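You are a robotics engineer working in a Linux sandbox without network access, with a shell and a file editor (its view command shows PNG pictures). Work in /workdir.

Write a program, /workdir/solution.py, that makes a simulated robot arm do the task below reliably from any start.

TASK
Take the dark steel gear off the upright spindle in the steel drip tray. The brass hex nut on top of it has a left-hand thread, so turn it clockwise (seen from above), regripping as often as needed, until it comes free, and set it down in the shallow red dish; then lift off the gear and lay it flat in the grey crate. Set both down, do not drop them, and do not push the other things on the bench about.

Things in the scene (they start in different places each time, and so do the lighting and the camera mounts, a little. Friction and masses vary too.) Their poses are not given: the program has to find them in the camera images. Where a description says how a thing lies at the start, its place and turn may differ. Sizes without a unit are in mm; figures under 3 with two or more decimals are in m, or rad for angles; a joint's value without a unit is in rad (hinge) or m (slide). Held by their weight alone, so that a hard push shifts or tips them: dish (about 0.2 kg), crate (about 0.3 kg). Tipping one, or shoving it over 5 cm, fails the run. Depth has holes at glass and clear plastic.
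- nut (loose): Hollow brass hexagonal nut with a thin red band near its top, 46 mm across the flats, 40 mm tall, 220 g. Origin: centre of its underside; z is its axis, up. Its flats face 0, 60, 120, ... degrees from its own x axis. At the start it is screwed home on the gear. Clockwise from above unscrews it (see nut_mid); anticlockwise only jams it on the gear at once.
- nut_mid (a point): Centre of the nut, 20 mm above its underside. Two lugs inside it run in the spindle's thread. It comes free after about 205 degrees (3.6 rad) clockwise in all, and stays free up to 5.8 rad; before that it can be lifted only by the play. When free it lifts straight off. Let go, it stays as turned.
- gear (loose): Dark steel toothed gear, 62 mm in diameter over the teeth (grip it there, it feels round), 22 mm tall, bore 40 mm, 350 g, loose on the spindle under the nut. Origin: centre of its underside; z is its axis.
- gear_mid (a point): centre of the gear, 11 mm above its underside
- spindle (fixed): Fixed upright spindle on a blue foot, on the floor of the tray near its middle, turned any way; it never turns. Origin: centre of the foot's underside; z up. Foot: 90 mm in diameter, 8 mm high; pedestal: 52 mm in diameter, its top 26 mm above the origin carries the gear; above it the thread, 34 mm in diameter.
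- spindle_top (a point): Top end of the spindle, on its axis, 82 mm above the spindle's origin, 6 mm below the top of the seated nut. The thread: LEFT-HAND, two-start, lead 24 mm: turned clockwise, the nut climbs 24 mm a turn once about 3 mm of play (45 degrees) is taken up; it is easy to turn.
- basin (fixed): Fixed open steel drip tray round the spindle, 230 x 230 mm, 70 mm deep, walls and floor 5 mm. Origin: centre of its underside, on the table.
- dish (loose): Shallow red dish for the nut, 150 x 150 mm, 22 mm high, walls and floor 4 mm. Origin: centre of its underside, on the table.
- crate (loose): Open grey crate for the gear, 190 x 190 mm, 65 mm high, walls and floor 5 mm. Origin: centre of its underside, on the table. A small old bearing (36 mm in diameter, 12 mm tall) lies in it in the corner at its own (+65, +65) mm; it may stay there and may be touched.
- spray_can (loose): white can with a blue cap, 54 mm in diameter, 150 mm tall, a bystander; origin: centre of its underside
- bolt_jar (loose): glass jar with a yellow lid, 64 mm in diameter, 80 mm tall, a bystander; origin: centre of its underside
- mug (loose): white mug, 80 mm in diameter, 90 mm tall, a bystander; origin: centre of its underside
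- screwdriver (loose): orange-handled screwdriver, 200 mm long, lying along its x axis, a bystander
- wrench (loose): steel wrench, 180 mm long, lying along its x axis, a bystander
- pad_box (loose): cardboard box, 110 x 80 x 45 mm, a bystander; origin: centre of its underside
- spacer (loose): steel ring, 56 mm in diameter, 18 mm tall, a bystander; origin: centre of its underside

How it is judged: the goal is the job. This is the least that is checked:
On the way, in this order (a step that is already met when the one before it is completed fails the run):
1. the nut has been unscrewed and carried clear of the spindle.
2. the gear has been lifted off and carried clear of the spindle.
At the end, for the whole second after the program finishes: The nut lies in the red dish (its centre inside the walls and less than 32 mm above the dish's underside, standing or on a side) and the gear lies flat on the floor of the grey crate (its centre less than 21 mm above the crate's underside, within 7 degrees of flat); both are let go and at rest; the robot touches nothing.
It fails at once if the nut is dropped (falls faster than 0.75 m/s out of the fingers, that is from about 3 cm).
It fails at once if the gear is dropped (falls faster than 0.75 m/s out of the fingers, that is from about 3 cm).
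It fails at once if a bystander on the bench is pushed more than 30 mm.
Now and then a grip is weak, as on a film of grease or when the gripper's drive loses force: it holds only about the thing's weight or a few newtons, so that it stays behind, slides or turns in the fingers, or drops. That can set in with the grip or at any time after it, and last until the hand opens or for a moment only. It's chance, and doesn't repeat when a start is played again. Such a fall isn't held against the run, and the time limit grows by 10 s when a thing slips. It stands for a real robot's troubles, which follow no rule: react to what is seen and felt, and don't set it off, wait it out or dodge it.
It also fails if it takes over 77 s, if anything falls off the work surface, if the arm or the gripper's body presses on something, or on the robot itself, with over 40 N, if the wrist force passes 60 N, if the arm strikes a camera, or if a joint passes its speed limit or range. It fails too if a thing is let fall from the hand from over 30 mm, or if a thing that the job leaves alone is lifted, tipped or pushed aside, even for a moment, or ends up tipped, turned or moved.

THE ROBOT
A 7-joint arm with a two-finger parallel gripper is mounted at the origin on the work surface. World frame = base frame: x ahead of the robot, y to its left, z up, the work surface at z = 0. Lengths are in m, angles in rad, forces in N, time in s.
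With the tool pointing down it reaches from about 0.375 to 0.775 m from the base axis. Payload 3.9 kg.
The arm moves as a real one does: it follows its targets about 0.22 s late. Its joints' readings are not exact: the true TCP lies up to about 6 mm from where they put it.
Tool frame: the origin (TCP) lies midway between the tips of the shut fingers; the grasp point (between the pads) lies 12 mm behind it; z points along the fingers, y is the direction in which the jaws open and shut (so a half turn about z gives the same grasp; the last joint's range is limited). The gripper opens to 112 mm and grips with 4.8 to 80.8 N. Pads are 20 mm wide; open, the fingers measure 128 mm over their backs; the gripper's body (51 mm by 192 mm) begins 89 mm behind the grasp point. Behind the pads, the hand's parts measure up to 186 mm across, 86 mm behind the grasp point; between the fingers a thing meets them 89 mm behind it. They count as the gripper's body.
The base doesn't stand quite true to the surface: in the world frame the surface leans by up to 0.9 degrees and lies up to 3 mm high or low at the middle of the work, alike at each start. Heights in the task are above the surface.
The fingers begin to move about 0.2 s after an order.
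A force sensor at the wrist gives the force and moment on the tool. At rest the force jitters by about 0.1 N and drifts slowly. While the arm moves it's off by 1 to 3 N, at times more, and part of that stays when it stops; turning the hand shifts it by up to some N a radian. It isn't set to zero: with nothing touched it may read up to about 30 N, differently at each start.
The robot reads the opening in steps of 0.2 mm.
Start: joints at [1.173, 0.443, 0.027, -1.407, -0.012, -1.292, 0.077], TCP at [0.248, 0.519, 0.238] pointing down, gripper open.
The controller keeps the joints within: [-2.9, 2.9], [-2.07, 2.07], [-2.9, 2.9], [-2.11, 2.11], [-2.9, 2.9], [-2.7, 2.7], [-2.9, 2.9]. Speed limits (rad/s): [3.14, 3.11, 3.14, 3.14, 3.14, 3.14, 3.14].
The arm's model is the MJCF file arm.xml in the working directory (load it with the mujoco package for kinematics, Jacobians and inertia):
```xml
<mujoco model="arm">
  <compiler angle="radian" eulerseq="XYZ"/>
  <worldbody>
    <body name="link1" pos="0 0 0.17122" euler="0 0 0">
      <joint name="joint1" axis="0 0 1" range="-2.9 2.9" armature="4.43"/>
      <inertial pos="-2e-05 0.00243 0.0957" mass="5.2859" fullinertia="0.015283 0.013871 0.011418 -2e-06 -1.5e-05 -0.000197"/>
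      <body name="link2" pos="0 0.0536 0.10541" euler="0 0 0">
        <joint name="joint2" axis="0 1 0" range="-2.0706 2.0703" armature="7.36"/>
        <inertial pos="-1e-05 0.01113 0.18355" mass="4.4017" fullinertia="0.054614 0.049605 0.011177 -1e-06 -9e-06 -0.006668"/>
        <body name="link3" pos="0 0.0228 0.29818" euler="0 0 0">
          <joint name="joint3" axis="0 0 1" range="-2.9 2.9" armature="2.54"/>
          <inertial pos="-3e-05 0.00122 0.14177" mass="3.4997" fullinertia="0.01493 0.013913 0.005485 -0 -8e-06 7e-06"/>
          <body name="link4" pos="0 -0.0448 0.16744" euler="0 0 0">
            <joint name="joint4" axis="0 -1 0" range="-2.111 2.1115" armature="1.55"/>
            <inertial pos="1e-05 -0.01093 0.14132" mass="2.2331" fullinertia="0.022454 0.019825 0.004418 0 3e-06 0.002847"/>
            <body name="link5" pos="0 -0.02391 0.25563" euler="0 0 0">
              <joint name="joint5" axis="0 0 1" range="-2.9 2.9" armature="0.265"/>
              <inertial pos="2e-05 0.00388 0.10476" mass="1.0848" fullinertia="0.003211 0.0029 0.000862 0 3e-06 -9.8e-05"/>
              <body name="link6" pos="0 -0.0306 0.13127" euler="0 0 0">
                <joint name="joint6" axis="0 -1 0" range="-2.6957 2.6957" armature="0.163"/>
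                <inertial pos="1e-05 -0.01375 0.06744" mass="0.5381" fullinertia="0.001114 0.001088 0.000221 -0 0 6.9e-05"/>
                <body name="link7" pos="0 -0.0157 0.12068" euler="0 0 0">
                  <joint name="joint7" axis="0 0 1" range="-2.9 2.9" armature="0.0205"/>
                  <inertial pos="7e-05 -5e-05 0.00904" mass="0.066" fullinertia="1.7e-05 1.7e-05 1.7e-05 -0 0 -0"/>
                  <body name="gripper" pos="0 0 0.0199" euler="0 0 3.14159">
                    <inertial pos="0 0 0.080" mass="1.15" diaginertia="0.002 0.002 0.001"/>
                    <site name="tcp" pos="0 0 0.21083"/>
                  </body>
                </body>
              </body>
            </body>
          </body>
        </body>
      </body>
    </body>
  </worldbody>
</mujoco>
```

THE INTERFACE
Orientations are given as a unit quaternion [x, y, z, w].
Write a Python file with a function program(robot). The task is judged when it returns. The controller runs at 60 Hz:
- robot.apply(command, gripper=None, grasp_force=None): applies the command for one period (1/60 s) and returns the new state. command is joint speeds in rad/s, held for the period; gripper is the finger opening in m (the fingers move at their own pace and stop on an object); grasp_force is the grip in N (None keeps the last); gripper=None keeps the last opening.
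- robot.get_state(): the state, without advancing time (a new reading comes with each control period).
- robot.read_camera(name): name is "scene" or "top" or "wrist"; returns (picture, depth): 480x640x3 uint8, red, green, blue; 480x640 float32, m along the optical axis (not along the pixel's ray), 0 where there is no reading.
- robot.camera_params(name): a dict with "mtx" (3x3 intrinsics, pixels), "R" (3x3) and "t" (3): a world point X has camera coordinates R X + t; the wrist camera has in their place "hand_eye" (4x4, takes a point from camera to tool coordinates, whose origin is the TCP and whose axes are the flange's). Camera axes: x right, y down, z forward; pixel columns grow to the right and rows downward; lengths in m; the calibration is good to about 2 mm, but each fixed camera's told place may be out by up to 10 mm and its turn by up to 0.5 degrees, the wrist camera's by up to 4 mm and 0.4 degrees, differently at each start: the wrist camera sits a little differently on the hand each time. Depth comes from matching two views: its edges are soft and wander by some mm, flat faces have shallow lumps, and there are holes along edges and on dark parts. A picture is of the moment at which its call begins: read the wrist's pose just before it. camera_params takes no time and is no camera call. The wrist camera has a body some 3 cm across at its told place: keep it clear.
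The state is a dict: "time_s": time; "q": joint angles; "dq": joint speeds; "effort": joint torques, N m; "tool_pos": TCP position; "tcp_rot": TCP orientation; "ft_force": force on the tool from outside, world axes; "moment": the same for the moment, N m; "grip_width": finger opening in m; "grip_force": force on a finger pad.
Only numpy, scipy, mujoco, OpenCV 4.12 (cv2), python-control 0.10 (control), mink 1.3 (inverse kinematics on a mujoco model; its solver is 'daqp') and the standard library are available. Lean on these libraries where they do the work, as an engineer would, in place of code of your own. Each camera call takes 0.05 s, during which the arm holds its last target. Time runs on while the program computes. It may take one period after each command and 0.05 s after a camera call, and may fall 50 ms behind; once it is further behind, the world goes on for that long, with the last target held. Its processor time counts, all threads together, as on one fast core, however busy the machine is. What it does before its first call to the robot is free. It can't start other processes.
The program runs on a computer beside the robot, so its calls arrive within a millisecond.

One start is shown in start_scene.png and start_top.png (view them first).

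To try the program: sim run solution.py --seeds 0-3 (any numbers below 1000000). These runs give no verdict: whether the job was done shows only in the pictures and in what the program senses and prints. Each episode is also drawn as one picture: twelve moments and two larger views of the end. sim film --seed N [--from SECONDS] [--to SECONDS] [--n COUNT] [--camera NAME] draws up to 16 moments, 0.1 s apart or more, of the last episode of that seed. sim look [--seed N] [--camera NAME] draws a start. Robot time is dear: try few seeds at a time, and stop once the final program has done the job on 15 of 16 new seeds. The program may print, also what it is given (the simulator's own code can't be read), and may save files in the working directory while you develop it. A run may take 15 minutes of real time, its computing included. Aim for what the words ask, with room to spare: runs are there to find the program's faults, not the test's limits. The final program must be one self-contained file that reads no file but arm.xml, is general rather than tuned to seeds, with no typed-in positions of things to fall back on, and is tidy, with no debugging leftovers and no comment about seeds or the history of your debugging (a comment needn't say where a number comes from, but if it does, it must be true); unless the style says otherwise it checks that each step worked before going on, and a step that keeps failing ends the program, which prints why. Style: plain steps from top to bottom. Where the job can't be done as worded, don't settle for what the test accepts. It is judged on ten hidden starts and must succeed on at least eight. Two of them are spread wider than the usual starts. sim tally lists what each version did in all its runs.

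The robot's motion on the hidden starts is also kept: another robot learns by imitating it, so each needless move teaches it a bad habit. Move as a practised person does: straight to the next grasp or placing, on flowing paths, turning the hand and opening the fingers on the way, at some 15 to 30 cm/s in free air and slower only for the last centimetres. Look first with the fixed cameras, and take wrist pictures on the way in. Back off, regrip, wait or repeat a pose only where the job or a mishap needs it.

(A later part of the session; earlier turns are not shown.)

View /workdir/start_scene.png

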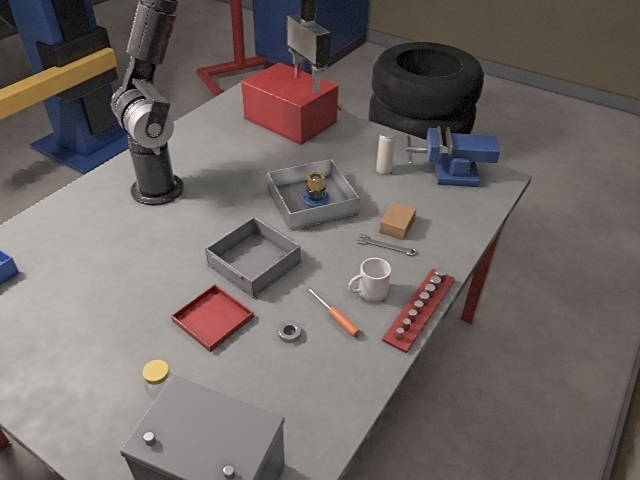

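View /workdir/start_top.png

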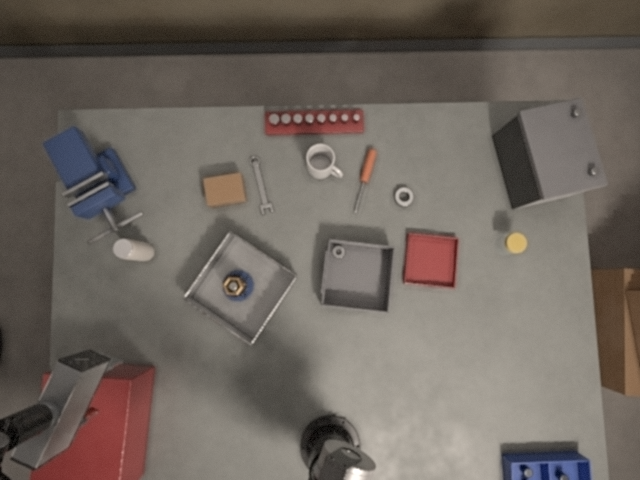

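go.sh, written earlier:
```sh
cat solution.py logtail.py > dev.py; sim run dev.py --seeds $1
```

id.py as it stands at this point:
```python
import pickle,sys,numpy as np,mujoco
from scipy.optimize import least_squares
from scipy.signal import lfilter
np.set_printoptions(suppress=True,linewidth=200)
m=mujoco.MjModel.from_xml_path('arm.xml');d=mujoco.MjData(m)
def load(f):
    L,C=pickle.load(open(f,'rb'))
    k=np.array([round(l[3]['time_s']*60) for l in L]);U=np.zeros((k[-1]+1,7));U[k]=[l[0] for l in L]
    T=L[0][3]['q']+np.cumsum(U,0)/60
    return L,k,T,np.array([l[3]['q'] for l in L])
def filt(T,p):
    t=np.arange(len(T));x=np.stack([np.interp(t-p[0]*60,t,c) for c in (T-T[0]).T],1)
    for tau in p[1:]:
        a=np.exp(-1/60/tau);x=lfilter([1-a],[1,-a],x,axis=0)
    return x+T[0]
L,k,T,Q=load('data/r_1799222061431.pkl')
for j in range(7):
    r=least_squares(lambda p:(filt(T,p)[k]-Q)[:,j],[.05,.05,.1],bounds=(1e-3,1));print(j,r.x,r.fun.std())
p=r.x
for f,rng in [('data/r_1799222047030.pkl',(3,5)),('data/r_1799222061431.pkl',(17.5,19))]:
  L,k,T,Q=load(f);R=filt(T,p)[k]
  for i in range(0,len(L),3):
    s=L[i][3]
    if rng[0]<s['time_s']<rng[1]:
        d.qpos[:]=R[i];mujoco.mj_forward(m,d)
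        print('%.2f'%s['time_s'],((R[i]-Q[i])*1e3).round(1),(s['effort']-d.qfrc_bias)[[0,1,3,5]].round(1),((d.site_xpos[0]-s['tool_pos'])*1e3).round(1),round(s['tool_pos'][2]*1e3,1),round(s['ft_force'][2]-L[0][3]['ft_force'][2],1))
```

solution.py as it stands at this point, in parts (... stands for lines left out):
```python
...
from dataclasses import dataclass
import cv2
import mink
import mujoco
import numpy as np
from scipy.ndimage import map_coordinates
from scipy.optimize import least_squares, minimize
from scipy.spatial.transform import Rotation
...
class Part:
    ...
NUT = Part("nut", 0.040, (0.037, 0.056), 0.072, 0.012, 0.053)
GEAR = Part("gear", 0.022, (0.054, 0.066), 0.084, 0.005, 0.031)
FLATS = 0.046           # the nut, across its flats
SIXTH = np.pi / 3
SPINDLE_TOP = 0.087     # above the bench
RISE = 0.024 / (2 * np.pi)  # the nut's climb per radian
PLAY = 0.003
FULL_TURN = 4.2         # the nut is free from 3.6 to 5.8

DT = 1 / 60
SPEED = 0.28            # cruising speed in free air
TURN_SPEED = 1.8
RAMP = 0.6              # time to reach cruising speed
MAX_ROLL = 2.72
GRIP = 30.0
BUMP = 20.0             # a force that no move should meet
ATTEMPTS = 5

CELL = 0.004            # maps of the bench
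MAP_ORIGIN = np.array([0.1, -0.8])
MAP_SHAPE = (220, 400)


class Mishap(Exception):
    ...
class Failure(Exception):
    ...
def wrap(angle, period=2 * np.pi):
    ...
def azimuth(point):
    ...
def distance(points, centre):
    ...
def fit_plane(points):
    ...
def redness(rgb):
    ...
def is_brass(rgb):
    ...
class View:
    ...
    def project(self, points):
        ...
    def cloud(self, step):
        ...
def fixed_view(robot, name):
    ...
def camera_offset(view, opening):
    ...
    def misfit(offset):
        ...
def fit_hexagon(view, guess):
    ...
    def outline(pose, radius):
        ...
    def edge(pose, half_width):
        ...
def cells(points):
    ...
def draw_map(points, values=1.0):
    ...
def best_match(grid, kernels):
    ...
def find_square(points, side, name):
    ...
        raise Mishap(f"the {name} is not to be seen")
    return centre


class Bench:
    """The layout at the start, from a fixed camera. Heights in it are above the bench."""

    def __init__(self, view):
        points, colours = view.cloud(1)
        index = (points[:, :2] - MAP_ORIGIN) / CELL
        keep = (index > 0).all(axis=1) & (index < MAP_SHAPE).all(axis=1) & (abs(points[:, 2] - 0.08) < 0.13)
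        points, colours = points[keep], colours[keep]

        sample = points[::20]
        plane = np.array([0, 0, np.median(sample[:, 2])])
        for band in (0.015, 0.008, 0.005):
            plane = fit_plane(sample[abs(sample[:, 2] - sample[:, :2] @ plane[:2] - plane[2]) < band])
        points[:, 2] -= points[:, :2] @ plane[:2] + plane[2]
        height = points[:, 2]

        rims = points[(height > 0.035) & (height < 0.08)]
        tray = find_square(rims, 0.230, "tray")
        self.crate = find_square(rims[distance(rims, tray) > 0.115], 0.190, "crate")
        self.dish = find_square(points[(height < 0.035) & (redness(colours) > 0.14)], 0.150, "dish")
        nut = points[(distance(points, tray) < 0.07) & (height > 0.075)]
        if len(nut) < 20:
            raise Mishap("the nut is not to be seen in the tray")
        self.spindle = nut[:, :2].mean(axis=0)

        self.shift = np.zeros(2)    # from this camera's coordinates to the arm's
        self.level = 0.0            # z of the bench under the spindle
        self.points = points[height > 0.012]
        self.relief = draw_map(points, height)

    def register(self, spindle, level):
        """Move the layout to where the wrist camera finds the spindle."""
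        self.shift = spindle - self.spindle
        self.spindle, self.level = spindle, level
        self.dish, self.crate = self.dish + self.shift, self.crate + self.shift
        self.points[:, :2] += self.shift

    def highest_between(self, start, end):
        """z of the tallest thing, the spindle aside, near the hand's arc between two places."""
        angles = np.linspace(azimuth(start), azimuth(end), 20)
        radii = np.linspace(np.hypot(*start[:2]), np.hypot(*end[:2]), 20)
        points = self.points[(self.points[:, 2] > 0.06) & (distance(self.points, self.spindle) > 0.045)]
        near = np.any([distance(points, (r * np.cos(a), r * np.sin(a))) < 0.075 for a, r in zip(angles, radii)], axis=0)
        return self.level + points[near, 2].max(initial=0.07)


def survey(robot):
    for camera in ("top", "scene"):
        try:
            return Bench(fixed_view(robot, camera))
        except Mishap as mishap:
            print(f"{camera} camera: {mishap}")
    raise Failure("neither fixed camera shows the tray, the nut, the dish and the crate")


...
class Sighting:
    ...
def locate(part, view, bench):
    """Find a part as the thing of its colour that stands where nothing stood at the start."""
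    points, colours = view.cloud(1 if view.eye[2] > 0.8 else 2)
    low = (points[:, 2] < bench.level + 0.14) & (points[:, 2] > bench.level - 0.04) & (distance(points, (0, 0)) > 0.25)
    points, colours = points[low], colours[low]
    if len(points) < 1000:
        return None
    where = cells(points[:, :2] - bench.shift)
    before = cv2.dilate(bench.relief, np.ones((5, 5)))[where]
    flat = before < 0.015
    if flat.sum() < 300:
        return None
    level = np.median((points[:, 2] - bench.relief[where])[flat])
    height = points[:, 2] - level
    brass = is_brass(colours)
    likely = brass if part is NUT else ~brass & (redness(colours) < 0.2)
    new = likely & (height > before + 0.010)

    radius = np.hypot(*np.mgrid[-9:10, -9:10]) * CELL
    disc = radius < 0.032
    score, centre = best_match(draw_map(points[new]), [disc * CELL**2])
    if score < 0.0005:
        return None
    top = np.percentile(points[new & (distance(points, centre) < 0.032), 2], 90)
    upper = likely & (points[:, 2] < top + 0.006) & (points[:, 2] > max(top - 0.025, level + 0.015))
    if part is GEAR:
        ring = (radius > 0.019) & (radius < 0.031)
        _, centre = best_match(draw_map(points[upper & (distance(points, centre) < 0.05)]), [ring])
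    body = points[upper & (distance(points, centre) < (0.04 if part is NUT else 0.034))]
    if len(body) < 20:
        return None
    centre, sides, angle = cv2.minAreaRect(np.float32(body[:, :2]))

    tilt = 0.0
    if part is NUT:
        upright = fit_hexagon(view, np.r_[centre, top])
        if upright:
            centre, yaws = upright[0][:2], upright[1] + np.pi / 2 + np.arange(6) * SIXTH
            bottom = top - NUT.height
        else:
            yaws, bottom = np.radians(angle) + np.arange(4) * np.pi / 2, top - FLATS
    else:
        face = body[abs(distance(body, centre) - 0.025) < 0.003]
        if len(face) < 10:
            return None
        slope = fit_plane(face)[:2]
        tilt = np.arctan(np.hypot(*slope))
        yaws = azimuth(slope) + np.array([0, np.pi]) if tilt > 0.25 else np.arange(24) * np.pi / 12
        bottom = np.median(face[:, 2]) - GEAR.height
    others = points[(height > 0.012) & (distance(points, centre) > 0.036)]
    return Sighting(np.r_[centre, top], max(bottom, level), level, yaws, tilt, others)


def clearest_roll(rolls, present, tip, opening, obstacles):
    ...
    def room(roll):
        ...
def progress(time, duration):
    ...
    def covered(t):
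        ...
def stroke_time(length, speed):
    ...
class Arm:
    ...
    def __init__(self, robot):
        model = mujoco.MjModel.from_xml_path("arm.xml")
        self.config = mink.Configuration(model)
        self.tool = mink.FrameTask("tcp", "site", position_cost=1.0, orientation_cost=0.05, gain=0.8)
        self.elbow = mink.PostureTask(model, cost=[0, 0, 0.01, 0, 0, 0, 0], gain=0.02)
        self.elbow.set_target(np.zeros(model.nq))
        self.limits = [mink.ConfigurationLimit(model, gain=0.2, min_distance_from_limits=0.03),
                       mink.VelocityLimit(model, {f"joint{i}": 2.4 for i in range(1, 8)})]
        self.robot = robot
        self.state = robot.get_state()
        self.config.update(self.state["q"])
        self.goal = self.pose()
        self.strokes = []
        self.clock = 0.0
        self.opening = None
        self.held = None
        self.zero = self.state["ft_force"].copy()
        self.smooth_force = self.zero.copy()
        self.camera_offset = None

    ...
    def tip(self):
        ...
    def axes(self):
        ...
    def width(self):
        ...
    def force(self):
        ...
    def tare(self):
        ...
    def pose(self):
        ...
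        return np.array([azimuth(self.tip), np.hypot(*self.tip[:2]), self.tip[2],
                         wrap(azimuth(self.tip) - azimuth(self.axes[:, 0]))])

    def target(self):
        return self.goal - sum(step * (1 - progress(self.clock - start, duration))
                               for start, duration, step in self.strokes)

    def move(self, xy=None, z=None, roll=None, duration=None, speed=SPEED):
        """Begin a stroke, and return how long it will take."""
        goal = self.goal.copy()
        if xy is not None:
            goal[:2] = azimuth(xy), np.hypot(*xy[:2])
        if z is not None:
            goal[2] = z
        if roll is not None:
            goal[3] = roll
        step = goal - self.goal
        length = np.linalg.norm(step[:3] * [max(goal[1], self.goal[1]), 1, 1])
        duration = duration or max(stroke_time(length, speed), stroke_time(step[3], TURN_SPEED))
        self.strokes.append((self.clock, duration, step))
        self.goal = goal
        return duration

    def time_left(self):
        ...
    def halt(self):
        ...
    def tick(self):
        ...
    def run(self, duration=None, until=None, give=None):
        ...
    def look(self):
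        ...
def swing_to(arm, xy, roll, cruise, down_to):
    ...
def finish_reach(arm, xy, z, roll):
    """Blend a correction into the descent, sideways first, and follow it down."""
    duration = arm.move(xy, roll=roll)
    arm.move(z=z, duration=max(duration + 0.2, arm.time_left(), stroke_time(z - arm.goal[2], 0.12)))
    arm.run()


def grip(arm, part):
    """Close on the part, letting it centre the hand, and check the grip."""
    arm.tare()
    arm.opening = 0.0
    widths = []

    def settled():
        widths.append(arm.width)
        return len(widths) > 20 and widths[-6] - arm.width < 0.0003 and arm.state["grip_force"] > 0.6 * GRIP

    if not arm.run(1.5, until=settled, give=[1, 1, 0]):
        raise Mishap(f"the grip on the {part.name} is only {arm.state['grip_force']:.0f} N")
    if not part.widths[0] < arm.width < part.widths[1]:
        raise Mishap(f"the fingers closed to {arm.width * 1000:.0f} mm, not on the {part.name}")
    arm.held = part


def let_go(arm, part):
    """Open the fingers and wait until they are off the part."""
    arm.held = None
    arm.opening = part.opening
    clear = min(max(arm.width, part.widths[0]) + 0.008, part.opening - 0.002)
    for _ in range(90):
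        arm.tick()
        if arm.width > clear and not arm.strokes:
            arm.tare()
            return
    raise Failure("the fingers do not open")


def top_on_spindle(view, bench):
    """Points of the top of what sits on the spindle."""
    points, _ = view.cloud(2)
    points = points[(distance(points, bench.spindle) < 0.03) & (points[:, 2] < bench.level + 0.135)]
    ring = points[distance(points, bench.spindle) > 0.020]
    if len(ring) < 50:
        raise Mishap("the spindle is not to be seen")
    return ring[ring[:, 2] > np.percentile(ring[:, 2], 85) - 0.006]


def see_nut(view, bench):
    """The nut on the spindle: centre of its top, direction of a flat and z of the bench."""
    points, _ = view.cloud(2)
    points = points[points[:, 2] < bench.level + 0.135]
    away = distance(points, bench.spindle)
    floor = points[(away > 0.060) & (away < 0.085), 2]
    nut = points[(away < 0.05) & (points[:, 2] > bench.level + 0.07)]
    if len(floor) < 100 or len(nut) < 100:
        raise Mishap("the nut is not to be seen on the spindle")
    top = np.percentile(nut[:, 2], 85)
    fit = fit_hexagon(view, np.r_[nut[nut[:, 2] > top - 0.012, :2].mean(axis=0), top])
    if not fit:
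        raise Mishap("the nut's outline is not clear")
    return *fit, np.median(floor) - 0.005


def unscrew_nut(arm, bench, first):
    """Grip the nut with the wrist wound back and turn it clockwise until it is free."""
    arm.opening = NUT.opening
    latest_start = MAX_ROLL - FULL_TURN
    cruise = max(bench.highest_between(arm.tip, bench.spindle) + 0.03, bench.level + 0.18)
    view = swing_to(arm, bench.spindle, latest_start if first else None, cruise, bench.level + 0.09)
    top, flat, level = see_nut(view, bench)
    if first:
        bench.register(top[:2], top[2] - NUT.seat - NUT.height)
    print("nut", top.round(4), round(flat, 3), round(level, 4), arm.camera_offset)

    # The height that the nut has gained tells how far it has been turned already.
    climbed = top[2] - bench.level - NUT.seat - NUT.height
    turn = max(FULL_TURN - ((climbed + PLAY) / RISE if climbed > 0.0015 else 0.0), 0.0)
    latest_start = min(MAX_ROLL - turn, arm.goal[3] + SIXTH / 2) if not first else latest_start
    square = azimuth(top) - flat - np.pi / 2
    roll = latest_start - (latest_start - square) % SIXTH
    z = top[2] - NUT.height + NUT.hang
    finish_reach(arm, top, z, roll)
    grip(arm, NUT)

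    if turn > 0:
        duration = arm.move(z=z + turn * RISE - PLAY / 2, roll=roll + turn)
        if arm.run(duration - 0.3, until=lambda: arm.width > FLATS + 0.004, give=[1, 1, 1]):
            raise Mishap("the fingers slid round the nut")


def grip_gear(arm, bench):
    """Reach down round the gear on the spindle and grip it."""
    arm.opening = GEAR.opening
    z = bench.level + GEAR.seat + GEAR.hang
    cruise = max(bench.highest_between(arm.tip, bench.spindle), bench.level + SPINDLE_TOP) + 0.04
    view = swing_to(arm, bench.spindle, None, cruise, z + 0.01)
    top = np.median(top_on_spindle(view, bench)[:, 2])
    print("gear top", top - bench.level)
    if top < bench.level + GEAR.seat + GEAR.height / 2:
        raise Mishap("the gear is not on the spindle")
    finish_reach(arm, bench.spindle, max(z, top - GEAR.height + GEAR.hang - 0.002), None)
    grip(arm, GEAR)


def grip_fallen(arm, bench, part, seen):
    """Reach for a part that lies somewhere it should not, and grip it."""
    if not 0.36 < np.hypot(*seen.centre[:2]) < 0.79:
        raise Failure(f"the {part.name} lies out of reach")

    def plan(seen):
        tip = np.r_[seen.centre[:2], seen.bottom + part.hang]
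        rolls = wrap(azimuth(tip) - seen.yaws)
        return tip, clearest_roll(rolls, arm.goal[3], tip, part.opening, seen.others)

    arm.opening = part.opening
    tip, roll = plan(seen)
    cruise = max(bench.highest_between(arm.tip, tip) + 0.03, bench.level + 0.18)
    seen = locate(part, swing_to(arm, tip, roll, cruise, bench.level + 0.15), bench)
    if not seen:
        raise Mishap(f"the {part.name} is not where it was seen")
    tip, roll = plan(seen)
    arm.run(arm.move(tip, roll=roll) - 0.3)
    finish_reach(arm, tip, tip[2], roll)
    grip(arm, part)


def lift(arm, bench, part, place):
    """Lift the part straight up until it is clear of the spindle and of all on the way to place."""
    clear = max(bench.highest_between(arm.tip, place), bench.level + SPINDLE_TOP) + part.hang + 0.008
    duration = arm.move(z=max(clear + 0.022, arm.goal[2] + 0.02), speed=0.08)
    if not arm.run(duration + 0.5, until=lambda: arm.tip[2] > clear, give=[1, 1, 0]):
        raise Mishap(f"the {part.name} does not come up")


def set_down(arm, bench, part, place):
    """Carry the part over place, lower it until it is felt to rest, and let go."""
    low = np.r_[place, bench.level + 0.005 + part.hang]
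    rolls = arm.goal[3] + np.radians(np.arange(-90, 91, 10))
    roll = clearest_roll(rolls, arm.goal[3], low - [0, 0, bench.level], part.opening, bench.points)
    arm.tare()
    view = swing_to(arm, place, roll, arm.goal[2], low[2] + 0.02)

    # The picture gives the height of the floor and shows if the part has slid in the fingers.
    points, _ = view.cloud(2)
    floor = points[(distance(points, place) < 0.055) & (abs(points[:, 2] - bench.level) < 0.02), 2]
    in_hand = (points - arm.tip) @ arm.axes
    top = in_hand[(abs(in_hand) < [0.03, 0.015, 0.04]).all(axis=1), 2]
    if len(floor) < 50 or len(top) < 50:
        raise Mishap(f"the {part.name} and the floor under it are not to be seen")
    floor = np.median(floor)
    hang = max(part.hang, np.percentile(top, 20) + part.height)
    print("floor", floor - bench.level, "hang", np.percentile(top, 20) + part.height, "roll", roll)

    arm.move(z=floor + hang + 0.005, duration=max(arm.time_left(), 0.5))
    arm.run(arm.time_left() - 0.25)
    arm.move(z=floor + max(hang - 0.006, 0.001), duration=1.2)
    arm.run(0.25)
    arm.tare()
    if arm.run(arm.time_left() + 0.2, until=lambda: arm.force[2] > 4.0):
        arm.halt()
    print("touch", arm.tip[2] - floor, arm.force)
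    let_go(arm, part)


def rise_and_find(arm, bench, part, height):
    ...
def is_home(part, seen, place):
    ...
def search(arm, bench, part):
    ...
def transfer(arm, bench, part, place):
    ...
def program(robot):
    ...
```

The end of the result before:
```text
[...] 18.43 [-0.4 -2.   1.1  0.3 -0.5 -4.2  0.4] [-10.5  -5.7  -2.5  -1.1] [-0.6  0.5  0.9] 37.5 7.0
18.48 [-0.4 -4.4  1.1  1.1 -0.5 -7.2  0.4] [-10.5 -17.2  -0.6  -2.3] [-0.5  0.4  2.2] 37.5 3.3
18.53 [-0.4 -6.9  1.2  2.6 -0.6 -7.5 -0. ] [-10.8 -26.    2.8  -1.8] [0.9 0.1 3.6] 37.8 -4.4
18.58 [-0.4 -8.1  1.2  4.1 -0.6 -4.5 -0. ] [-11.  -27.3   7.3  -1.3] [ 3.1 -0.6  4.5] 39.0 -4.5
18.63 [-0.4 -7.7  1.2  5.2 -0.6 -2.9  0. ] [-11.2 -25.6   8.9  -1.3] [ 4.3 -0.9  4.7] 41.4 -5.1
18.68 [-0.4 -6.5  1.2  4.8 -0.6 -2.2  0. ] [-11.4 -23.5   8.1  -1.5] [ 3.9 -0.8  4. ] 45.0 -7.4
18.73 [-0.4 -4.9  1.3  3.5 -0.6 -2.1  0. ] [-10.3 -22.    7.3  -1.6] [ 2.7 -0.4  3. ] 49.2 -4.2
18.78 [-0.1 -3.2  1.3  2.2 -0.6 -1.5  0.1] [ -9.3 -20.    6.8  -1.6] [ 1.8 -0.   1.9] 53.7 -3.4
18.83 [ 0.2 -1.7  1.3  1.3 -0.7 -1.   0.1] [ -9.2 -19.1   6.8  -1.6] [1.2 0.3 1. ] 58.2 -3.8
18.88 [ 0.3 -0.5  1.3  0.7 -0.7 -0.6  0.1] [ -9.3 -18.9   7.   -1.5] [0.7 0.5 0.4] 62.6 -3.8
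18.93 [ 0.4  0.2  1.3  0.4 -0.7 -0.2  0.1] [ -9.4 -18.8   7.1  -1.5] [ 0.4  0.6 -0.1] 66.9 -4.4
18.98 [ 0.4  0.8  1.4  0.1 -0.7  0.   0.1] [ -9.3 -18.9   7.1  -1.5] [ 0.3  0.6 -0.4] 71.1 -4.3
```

```bash
cd /workdir; sed -i "s/round(l\[3\]\['time_s'\]\*60)/int(l[3]['time_s']*60+.2)/" id.py; cat >> id.py <<'E'
G=[]
for l in L:
    d.qpos[:]=l[3]['q'];mujoco.mj_forward(m,d);G.append(l[3]['effort']-d.qfrc_bias)
G=np.array(G);E=R-Q
for j in [0,1,3,5]:
    e=E[:,j];i=np.nonzero((k>17.9*60)&(k<19.2*60))[0]
    A=np.c_[e[i],np.gradient(e)[i]*60,np.cumsum(e[i])/60,np.ones(len(i))];c=np.linalg.lstsq(A,G[i,j],rcond=None)[0];print(j,c.round(),(A@c-G[i,j]).std())
E
python id.py | awk 'NR<8 || (NR>18&&NR<48) || NR>76'
```

```text
0 [0.11090157 0.00100286 0.11655643] 0.0017759833609437194
1 [0.13458583 0.00104639 0.11063817] 0.0037050666681526625
2 [0.001      0.001      0.36447329] 0.002092314695255568
3 [0.11496987 0.00100031 0.12311574] 0.0023548974884828027
4 [0.00670465 0.001      0.584357  ] 0.000854828612926051
5 [0.09781764 0.0010287  0.13259669] 0.0033672332272601697
6 [0.05194571 0.05533257 0.12803378] 0.0013056242175834415
3.58 [-0.2  1.2  0.1 -0.9  0.9 -0.1  0.4] [-9.5 15.9 -5.7  1.4] [-0.8 -0.4 -0.9] 65.2 0.0
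3.62 [-0.1  1.   0.1 -0.9  0.2 -0.1  0.3] [-9.3 16.  -5.7  1.3] [-0.6 -0.5 -0.8] 65.0 -0.1
3.67 [ 0.   1.   0.2 -0.7  0.1  0.1  0.2] [-9.2 16.1 -5.3  1.4] [-0.6 -0.3 -0.7] 64.9 0.2
3.73 [ 0.1  1.   0.2 -0.7  0.1  0.1 -0. ] [-9.  17.  -5.6  1.4] [-0.6 -0.3 -0.8] 64.9 2.7
3.77 [ 0.2  1.   0.1 -0.7  0.2  0.1  0.1] [-8.6 17.3 -5.5  1.4] [-0.6 -0.3 -0.8] 64.9 2.9
3.83 [ 0.2  1.1 -0.  -0.7  0.3  0.1  0. ] [-8.5 17.8 -5.4  1.4] [-0.6 -0.3 -0.8] 64.9 2.7
3.88 [ 0.3  1.1 -0.1 -0.7  0.2  0.2  0.1] [-8.2 18.2 -5.4  1.4] [-0.6 -0.3 -0.8] 64.9 2.9
3.92 [ 0.4  1.1 -0.2 -0.7  0.2  0.2  0.5] [-7.8 18.5 -5.4  1.4] [-0.6 -0.3 -0.8] 64.9 3.1
3.98 [ 0.4  1.1 -0.2 -0.7  0.1  0.1  2.3] [-7.4 18.9 -5.3  1.4] [-0.6 -0.3 -0.8] 64.9 2.4
4.03 [ 0.5  1.1 -0.  -0.6 -0.1  0.   1.9] [-7.  19.1 -5.1  1.4] [-0.6 -0.2 -0.8] 64.9 1.8
4.08 [ 0.6  1.1  0.1 -0.5 -0.1 -0.   1. ] [-6.4 19.2 -5.   1.4] [-0.6 -0.1 -0.8] 64.9 1.1
4.12 [ 0.7  1.   0.1 -0.4 -0.  -0.2  0.4] [-5.9 19.  -4.8  1.2] [-0.7  0.  -0.7] 64.9 0.6
4.17 [ 0.9  1.   0.1 -0.3  0.  -0.4  0.1] [-5.5 18.6 -4.6  1.2] [-0.7  0.1 -0.6] 64.9 0.2
4.22 [ 1.   0.8  0.1 -0.2  0.  -0.6 -0.1] [-4.9 18.1 -4.2  1.1] [-0.8  0.2 -0.5] 64.9 -0.9
4.28 [ 1.2  0.7  0.1  0.  -0.  -0.9 -0.4] [-4.3 17.4 -3.9  1. ] [-0.8  0.3 -0.4] 64.9 -1.2
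4.33 [ 1.5  0.5  0.1  0.3 -0.  -1.4 -0.6] [-3.7 16.5 -3.5  0.8] [-0.8  0.4 -0.2] 64.9 -1.7
4.38 [ 1.7  0.3  0.1  0.5 -0.1 -1.8 -0.7] [-3.  15.6 -3.   0.6] [-0.9  0.5  0. ] 64.9 -1.5
4.42 [ 2.   0.   0.1  0.8 -0.1 -2.4 -0.8] [-2.3 14.5 -2.5  0.3] [-0.9  0.7  0.2] 64.9 -2.0
4.47 [ 2.3 -0.3  0.1  1.1 -0.1 -3.  -0.8] [-1.6 13.5 -2.   0. ] [-1.   0.8  0.5] 64.9 -2.3
4.53 [ 2.5 -0.6  0.1  1.4 -0.1 -3.6 -0.8] [-1.  12.3 -1.5 -0.2] [-1.   1.   0.7] 65.0 -2.3
4.58 [ 2.8 -0.9  0.1  1.7 -0.1 -4.2 -0.9] [-0.3 11.2 -0.8 -0.5] [-1.1  1.1  1. ] 65.0 -2.0
4.62 [ 3.1 -1.3  0.1  2.1 -0.1 -4.9 -1.1] [ 0.3 10.  -0.3 -0.8] [-1.2  1.3  1.3] 65.0 -2.5
4.67 [ 3.3 -1.6 -0.   2.3 -0.6 -5.5 -1.1] [ 0.9  8.7  0.2 -1.1] [-1.1  1.2  1.5] 65.0 1.9
4.72 [ 3.5 -1.8 -0.4  2.4 -1.5 -6.1 -0.7] [ 1.4  7.5  0.7 -1.2] [-1.   0.9  1.7] 65.1 17.0
4.78 [ 3.8 -2.  -0.6  2.1 -1.2 -5.9 -0.3] [ 2.   6.2 -1.  -0.9] [-1.1  0.9  1.8] 65.4 26.7
4.83 [ 3.9 -2.4 -0.6  1.5 -1.  -5.2 -0.2] [ 2.4  4.5 -1.6 -0.7] [-1.2  1.   1.8] 65.7 27.5
4.88 [ 4.1 -2.9 -0.5  1.3 -0.8 -4.5 -0.1] [ 3.   2.2 -1.7 -0.4] [-1.2  1.3  2. ] 65.9 32.0
4.92 [ 4.3 -3.5 -0.6  0.9 -0.6 -3.7  0.4] [ 3.3  0.5 -2.7 -0.1] [-1.1  1.5  2.2] 66.2 35.5
4.97 [ 2.9 -4.1  2.5 -0.1 -4.1 -3.4  3.2] [-19.4  -5.6 -11.5   0.5] [-1.1  1.5  2.2] 66.5 26.3
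18.98 [ 0.4  0.8  1.4  0.1 -0.7  0.   0.1] [ -9.3 -18.9   7.1  -1.5] [ 0.3  0.6 -0.4] 71.1 -4.3
0 [2288.  139. 3520.   -9.] 0.17788242100439164
1 [ 2977.   365. 18583.     6.] 2.3082313267737242
3 [ 1631.   129. 10646.    -2.] 0.9838420136810034
5 [ 318.   15. 1761.    1.] 0.16887019870815578
```

```bash
cd /workdir; cat > ed.py <<'E'
s=open('solution.py').read()
def rep(a,b):
    global s
    assert s.count(a)==1,a
    s=s.replace(a,b)
def between(a,b,new):
    global s
    i=s.index(a);j=s.index(b,i) if b else len(s)
    s=s[:i]+new+s[j:]
rep("GRIP = 30.0\n","STICTION = 0.004        # how far the target must rise before an arm that has come down follows it\nGRIP = 25.0\n")
rep("    def __init__(self, view):\n        points, colours = view.cloud(1)\n","    def __init__(self, robot, camera):\n        points, colours = fixed_view(robot, camera).cloud(1)\n")
rep("""        self.shift = np.zeros(2) ""","""        self.camera, self.plane = camera, plane
        self.shift = np.zeros(2) """)
rep("self.points = points[height > 0.012]","self.points = points[(height > 0.012) & (distance(points, robot.get_state()[\"tool_pos\"]) > 0.15)]")
rep("Bench(fixed_view(robot, camera))","Bench(robot, camera)")
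rep("    def highest_between(",'''    def look(self, robot):
        """A new picture from the same camera, in the arm's coordinates."""
        view = fixed_view(robot, self.camera)
        levelling = np.array([[1, 0, 0], [0, 1, 0], [*-self.plane[:2], 1]])
        view.rot = levelling @ view.rot
        view.eye = levelling @ view.eye + [*self.shift, self.level - self.plane[2]]
        return view

    def add(self, seen):
        """Note a part that has been put in its place."""
        row, col = cells(seen.centre[None, :2] - self.shift)
        cv2.circle(self.relief, (int(col[0]), int(row[0])), round(0.03 / CELL), seen.centre[2] - seen.level, -1)

    def highest_between(''')
rep("    low = (points[:, 2] < bench.level + 0.14) & (points[:, 2] > bench.level - 0.04) & (distance(points, (0, 0)) > 0.25)\n",
    "    low = (abs(points[:, 2] - bench.level - 0.03) < 0.055) & (abs(distance(points, (0, 0)) - 0.6) < 0.3)\n")
rep("""        _, centre = best_match(draw_map(points[upper & (distance(points, centre) < 0.05)]), [ring])
""","""        score, centre = best_match(draw_map(points[upper & (distance(points, centre) < 0.05)]), [ring / ring.sum()])
        if score < 0.6:
            return None
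""")
rep("""    others = points[(height > 0.012) & (distance(points, centre) > 0.036)]
""","""    others = np.vstack([points[(height > 0.012) & (distance(points, centre) > 0.036)],
                        bench.points[bench.points[:, 2] > 0.08] + [0, 0, level]])
""")
rep("def move(self, xy=None, z=None, roll=None, duration=None, speed=SPEED):","def move(self, xy=None, z=None, roll=None, duration=None, speed=SPEED, delay=0.0):")
rep("self.strokes.append((self.clock, duration, step))","self.strokes.append((self.clock + delay, duration, step))")
between("def grip(arm, part):","def see_nut(",'''def grip(arm, part):
    """Close on the part, letting it centre the hand, and check the grip."""
    for _ in range(2):
        arm.tare()
        arm.opening = 0.0
        firm = arm.run(1.2, until=lambda: arm.state["grip_force"] > 0.6 * GRIP, give=[1, 1, 0])
        if not part.widths[0] < arm.width < part.widths[1]:
            raise Mishap(f"the fingers closed to {arm.width * 1000:.0f} mm, not on the {part.name}")
        if firm:
            arm.held, arm.grip_place = part, arm.tip.copy()
            return
        print(f"The grip on the {part.name} is weak: gripping again.")
        let_go(arm, part)
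    raise Mishap(f"the grip on the {part.name} stays weak")


def let_go(arm, part):
    """Open the fingers and wait until they are off the part."""
    arm.held = None
    arm.opening = part.opening
    clear = min(max(arm.width, part.widths[0]) + 0.004, part.opening - 0.002)
    for _ in range(90):
        arm.tick()
        if arm.width > clear and not arm.strokes:
            arm.tare()
            return
    raise Failure("the fingers do not open")


def lower_until_felt(arm, expected, lowest):
    """Come down gently to where the held part should rest, and creep on until it is felt to."""
    def resting():
        return arm.force[2] > 3.0

    arm.move(z=expected + 0.004, duration=max(arm.time_left(), stroke_time(expected - arm.goal[2], 0.1)))
    arm.run(arm.time_left() - 0.3)
    arm.move(z=max(expected - 0.002, lowest), duration=0.8)
    arm.run(0.3)
    arm.tare()
    if not arm.run(arm.time_left() + 0.2, until=resting):
        arm.run(arm.move(z=lowest, speed=0.008) + 0.2, until=resting)
    arm.halt()


def top_on_spindle(view, bench):
    """z of the top of whatever sits round the spindle's thread, or None if that is hidden."""
    points, _ = view.cloud(2)
    ring = points[(abs(distance(points, bench.spindle) - 0.024) < 0.003) & (points[:, 2] < bench.level + 0.135), 2]
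    return np.percentile(ring, 65) if len(ring) > 30 else None


def is_on_spindle(part, view, bench):
    if part is GEAR:
        top = top_on_spindle(view, bench)
        return top is not None and top > bench.level + GEAR.seat + GEAR.height / 2
    points, colours = view.cloud(2)
    above_gear = abs(points[:, 2] - bench.level - 0.105) < 0.03
    return np.sum(above_gear & (distance(points, bench.spindle) < 0.035) & is_brass(colours)) > 40


''')
rep("        self.held = None\n        self.zero","        self.held = None\n        self.grip_place = None\n        self.zero")
between("def see_nut(","def grip_fallen(",'''def see_nut(view, bench):
    """The nut on the spindle: the centre of its top and the direction of a flat."""
    points, _ = view.cloud(2)
    nut = points[(distance(points, bench.spindle) < 0.05) & (abs(points[:, 2] - bench.level - 0.105) < 0.03)]
    if len(nut) < 100:
        raise Mishap("the nut is not to be seen on the spindle")
    top = np.percentile(nut[:, 2], 85)
    fit = fit_hexagon(view, np.r_[nut[nut[:, 2] > top - 0.012, :2].mean(axis=0), top])
    if not fit:
        raise Mishap("the nut's outline is not clear")
    return fit


def unscrew_nut(arm, bench):
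    """Grip the nut with the wrist wound back, and turn it clockwise until it is free."""
    first = not bench.shift.any()
    arm.opening = NUT.opening
    cruise = max(bench.highest_between(arm.tip, bench.spindle) + 0.03, bench.level + LOOKOUT)
    view = swing_to(arm, bench.spindle, MAX_ROLL - FULL_TURN if first else None, cruise, bench.level + 0.10)
    top, flat = see_nut(view, bench)
    if first:
        bench.register(top[:2], top[2] - NUT.seat - NUT.height)
    print("nut", top.round(4), round(flat, 3), arm.camera_offset)

    # The height that the nut has gained tells how far it has been turned already.
    climbed = top[2] - bench.level - NUT.seat - NUT.height
    turn = max(FULL_TURN - ((climbed + PLAY) / RISE if climbed > 0.0015 else 0.0), 0.0)
    latest = min(MAX_ROLL - turn, max(arm.goal[3] + SIXTH / 2, SIXTH - MAX_ROLL))
    roll = latest - (latest - (azimuth(top) - flat - np.pi / 2)) % SIXTH
    finish_reach(arm, top, top[2] - NUT.height + NUT.hang, roll)
    grip(arm, NUT)
    if turn == 0:
        return

    # The hand climbs with the thread, in the middle of the play, and starts early against stiction.
    width = arm.width
    arm.move(z=arm.tip[2] + STICTION, duration=0.3)
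    duration = arm.move(z=arm.goal[2] + turn * RISE, roll=roll + turn)
    arm.move(z=arm.goal[2] - STICTION - PLAY / 2, duration=min(1.4, duration), delay=min(0.5, duration / 4))
    if arm.run(duration - 0.3, until=lambda: arm.width > max(width, FLATS) + 0.003, give=[1, 1, 1]):
        arm.held = None
        raise Mishap("the fingers slid round the nut")
    arm.grip_place = arm.tip.copy()


def grip_gear(arm, bench):
    """Reach down round the gear on the spindle and grip it."""
    arm.opening = GEAR.opening
    seated = bench.level + GEAR.seat
    cruise = max(bench.highest_between(arm.tip, bench.spindle), bench.level + SPINDLE_TOP) + 0.04
    view = swing_to(arm, bench.spindle, None, cruise, seated + 0.02)
    if not is_on_spindle(GEAR, view, bench):
        raise Mishap("the gear is not on the spindle")
    underside = top_on_spindle(view, bench) - GEAR.height
    print("gear under", underside - seated)
    finish_reach(arm, bench.spindle, (underside if underside > seated + 0.005 else seated) + GEAR.hang, None)
    grip(arm, GEAR)


''')
rep("cruise = max(bench.highest_between(arm.tip, tip) + 0.03, bench.level + 0.18)","cruise = max(bench.highest_between(arm.tip, tip) + 0.03, bench.level + LOOKOUT)")
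rep("ATTEMPTS = 5\n","LOOKOUT = 0.18          # height of the fingertips for a wide wrist picture\nATTEMPTS = 5\n")
rep("""    duration = arm.move(z=max(clear + 0.022, arm.goal[2] + 0.02), speed=0.08)
""","""    duration = arm.move(z=max(clear + 0.022, arm.tip[2] + 0.02), speed=0.1)
""")
between("    arm.move(z=floor + hang + 0.005","",'''    lower_until_felt(arm, floor + hang, max(floor + hang - 0.008, floor + 0.002))
    print("touch", arm.tip[2] - floor, arm.force)
    let_go(arm, part)


def rise_and_look(arm, z):
    """Raise the empty hand to z. Returns a picture taken near the end of the way."""
    arm.move(z=max(arm.goal[2], z))
    arm.run(arm.time_left() + 0.3, until=lambda: arm.tip[2] > z - 0.035)
    return arm.look()


def is_home(part, seen, place):
    height = seen.centre[2] - seen.level
    if part is NUT:
        return distance(seen.centre, place) < 0.06 and height < 0.055
    return distance(seen.centre, place) < 0.085 and height < 0.034 and seen.tilt < 0.1


def search(arm, bench, part):
    """Where a lost part lies, or None if it is on the spindle."""
    arm.move(z=max(arm.goal[2], bench.level + LOOKOUT))
    arm.run(max(arm.time_left(), 0.8))
    view = arm.look()
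    if is_on_spindle(part, view, bench):
        return None
    seen = locate(part, view, bench) or locate(part, bench.look(arm.robot), bench)
    if not seen:
        aside = arm.goal[0] - np.copysign(0.6, arm.goal[0])
        arm.run(arm.move(0.5 * np.array([np.cos(aside), np.sin(aside)]), z=bench.level + LOOKOUT + 0.05) + 0.2)
        seen = locate(part, bench.look(arm.robot), bench) or locate(part, arm.look(), bench)
    if not seen and distance(view.eye, bench.spindle) < 0.12:
        raise Failure(f"the {part.name} is nowhere to be seen")
    return seen


def recover(arm, part):
    """After a mishap: stop, and empty the hand unless that would let the part fall."""
    arm.halt()
    if arm.held and arm.width > part.widths[0]:
        if distance(arm.tip, arm.grip_place) > 0.015:
            arm.held = None
            for _ in range(round(arm.move(z=arm.goal[2] + 0.01) / DT)):
                arm.tick()
            arm.held = part
            return
        for _ in range(round((arm.time_left() + 0.25) / DT)):
            arm.tick()
        arm.tare()
        arm.run(arm.move(z=arm.grip_place[2], speed=0.03) + 0.2, until=lambda: arm.force[2] > 0.5 * BUMP)
        arm.halt()
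    let_go(arm, part)


def transfer(arm, bench, part, container):
    """Take a part off the spindle and set it down in the container, picking it up again if it is lost."""
    seen = None
    for _ in range(ATTEMPTS):
        try:
            if arm.held:
                pass
            elif seen:
                grip_fallen(arm, bench, part, seen)
            elif part is NUT:
                unscrew_nut(arm, bench)
            else:
                grip_gear(arm, bench)
            lift(arm, bench, part, bench.places[container])
            set_down(arm, bench, part, bench.places[container])
            seen = locate(part, rise_and_look(arm, bench.level + 0.13), bench)
            print(seen and (seen.centre, seen.level, seen.tilt, len(seen.yaws)), bench.places[container])
            if not seen:
                raise Mishap(f"the {part.name} is not to be seen in the {container}")
        except Mishap as mishap:
            print(f"At {arm.state['time_s']:.1f} s {mishap}.")
            recover(arm, part)
            seen = None if arm.held else search(arm, bench, part)
        if seen and is_home(part, seen, bench.places[container]):
            bench.add(seen)
            return
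    raise Failure(f"the {part.name} is not in the {container} after {ATTEMPTS} attempts")


def program(robot):
    arm = Arm(robot)
    try:
        bench = survey(robot)
        transfer(arm, bench, NUT, "dish")
        transfer(arm, bench, GEAR, "crate")
        arm.run()
        print("Done: the nut is in the dish and the gear is in the crate.")
    except (Failure, Mishap) as failure:
        print(f"Stopped: {failure}.")
''')
rep("""        self.crate = find_square(rims[distance(rims, tray) > 0.115], 0.190, "crate")
        self.dish = find_square(points[(height < 0.035) & (redness(colours) > 0.14)], 0.150, "dish")
""","""        self.places = {"crate": find_square(rims[distance(rims, tray) > 0.115], 0.190, "crate"),
                       "dish": find_square(points[(height < 0.035) & (redness(colours) > 0.14)], 0.150, "dish")}
""")
rep("self.dish, self.crate = self.dish + self.shift, self.crate + self.shift","self.places = {name: place + self.shift for name, place in self.places.items()}")
open('solution.py','w').write(s)
E
python ed.py && sh go.sh 1-3
```

```text
seed 1: ran (24.54 s, 0.24 s of it while the program computed)
  peaks (forces smoothed over 0.04 s; joint_speed as a share of its limit): {'wrist_N': 21.11, 'joint_speed': 0.57}
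  printed:
    nut [0.4364 0.3208 0.0914] 0.424 [0.00216048 0.00181666 0.00604944]
    floor 0.006248017857394858 hang 0.013947158949003047 roll 1.7922524928124641
    touch 0.01328969675586597 [-2.56106300e-01  6.92563800e-04  3.43741124e+00]
    (array([ 0.60295412, -0.32976652,  0.04513704]), np.float64(0.00010704261366967227), 0.0, 6) [ 0.60324773 -0.32884134]
    gear under -0.00021518929905981615
    floor 0.005354485434033537 hang 0.006772149310228367 roll 1.7920514841117203
    touch 0.006573218115229965 [-0.64551078  0.10558454  3.89542193]
    (array([0.62806332, 0.10558128, 0.02615022]), np.float64(-0.0017735526190530981), np.float64(0.008622336493778877), 24) [0.62724773 0.10715866]
    Done: the nut is in the dish and the gear is in the crate.
    log data/r_1799222249672.pkl t_end 23.24
seed 2: ran (23.02 s, 0.25 s of it while the program computed)
  peaks (forces smoothed over 0.04 s; joint_speed as a share of its limit): {'wrist_N': 18.7, 'joint_speed': 0.57}
  printed:
    nut [ 0.6245 -0.1107  0.095 ] 0.394 [ 0.00356938 -0.00154384  0.00308136]
    floor 0.0018741615300650882 hang 0.014766602492455792 roll 2.059421909037298
    touch 0.013999034245999818 [-0.03214966  0.3034129   3.48039988]
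    (array([0.5752625 , 0.17584999, 0.04424752]), np.float64(-0.0007431799768094216), 0.0, 6) [0.57513902 0.17695433]
    gear under -0.000972640842708844
    floor 0.0053361154399560184 hang 0.007381616573024741 roll 2.058963522073123
    touch 0.007306143515128002 [-0.08927583  0.95075393  6.73884024]
    (array([ 0.37461835, -0.34063163,  0.02963159]), np.float64(0.0017394256659286067), np.float64(0.0033099592405753664), 24) [ 0.37513902 -0.33904567]
    Done: the nut is in the dish and the gear is in the crate.
    log data/r_1799222249994.pkl t_end 21.72
seed 3: ran (23.94 s, 0.24 s of it while the program computed)
  peaks (forces smoothed over 0.04 s; joint_speed as a share of its limit): {'wrist_N': 18.19, 'joint_speed': 0.57}
  printed:
    nut [0.4491 0.2398 0.093 ] 0.977 [ 0.00038848 -0.00093599  0.00564688]
    floor 0.006738776975714261 hang 0.014049967531182192 roll 2.14293949695634
    touch 0.013116212710553635 [-0.20341269  0.42940597  3.04963344]
    (array([ 0.42929572, -0.3815578 ,  0.04709231]), np.float64(0.0017285850173443806), 0.0, 6) [ 0.43027268 -0.38078292]
    gear under -4.144331949901964e-05
    floor 0.006002815698639752 hang 0.006787819195620461 roll 2.1424531879209905
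    touch 0.006459995686762858 [-0.20955846  0.40034287  4.74661104]
    (array([ 0.51199663, -0.04857884,  0.02835159]), np.float64(0.0002504415250851322), np.float64(0.014765982460954494), 24) [ 0.51027268 -0.04878292]
    Done: the nut is in the dish and the gear is in the crate.
    log data/r_1799222252307.pkl t_end 22.64
seed 1 drawn, picture: /workdir/pics/film_11_1.png
seed 2 drawn, picture: /workdir/pics/film_11_2.png
seed 3 drawn, picture: /workdir/pics/film_11_3.png
3 run
```

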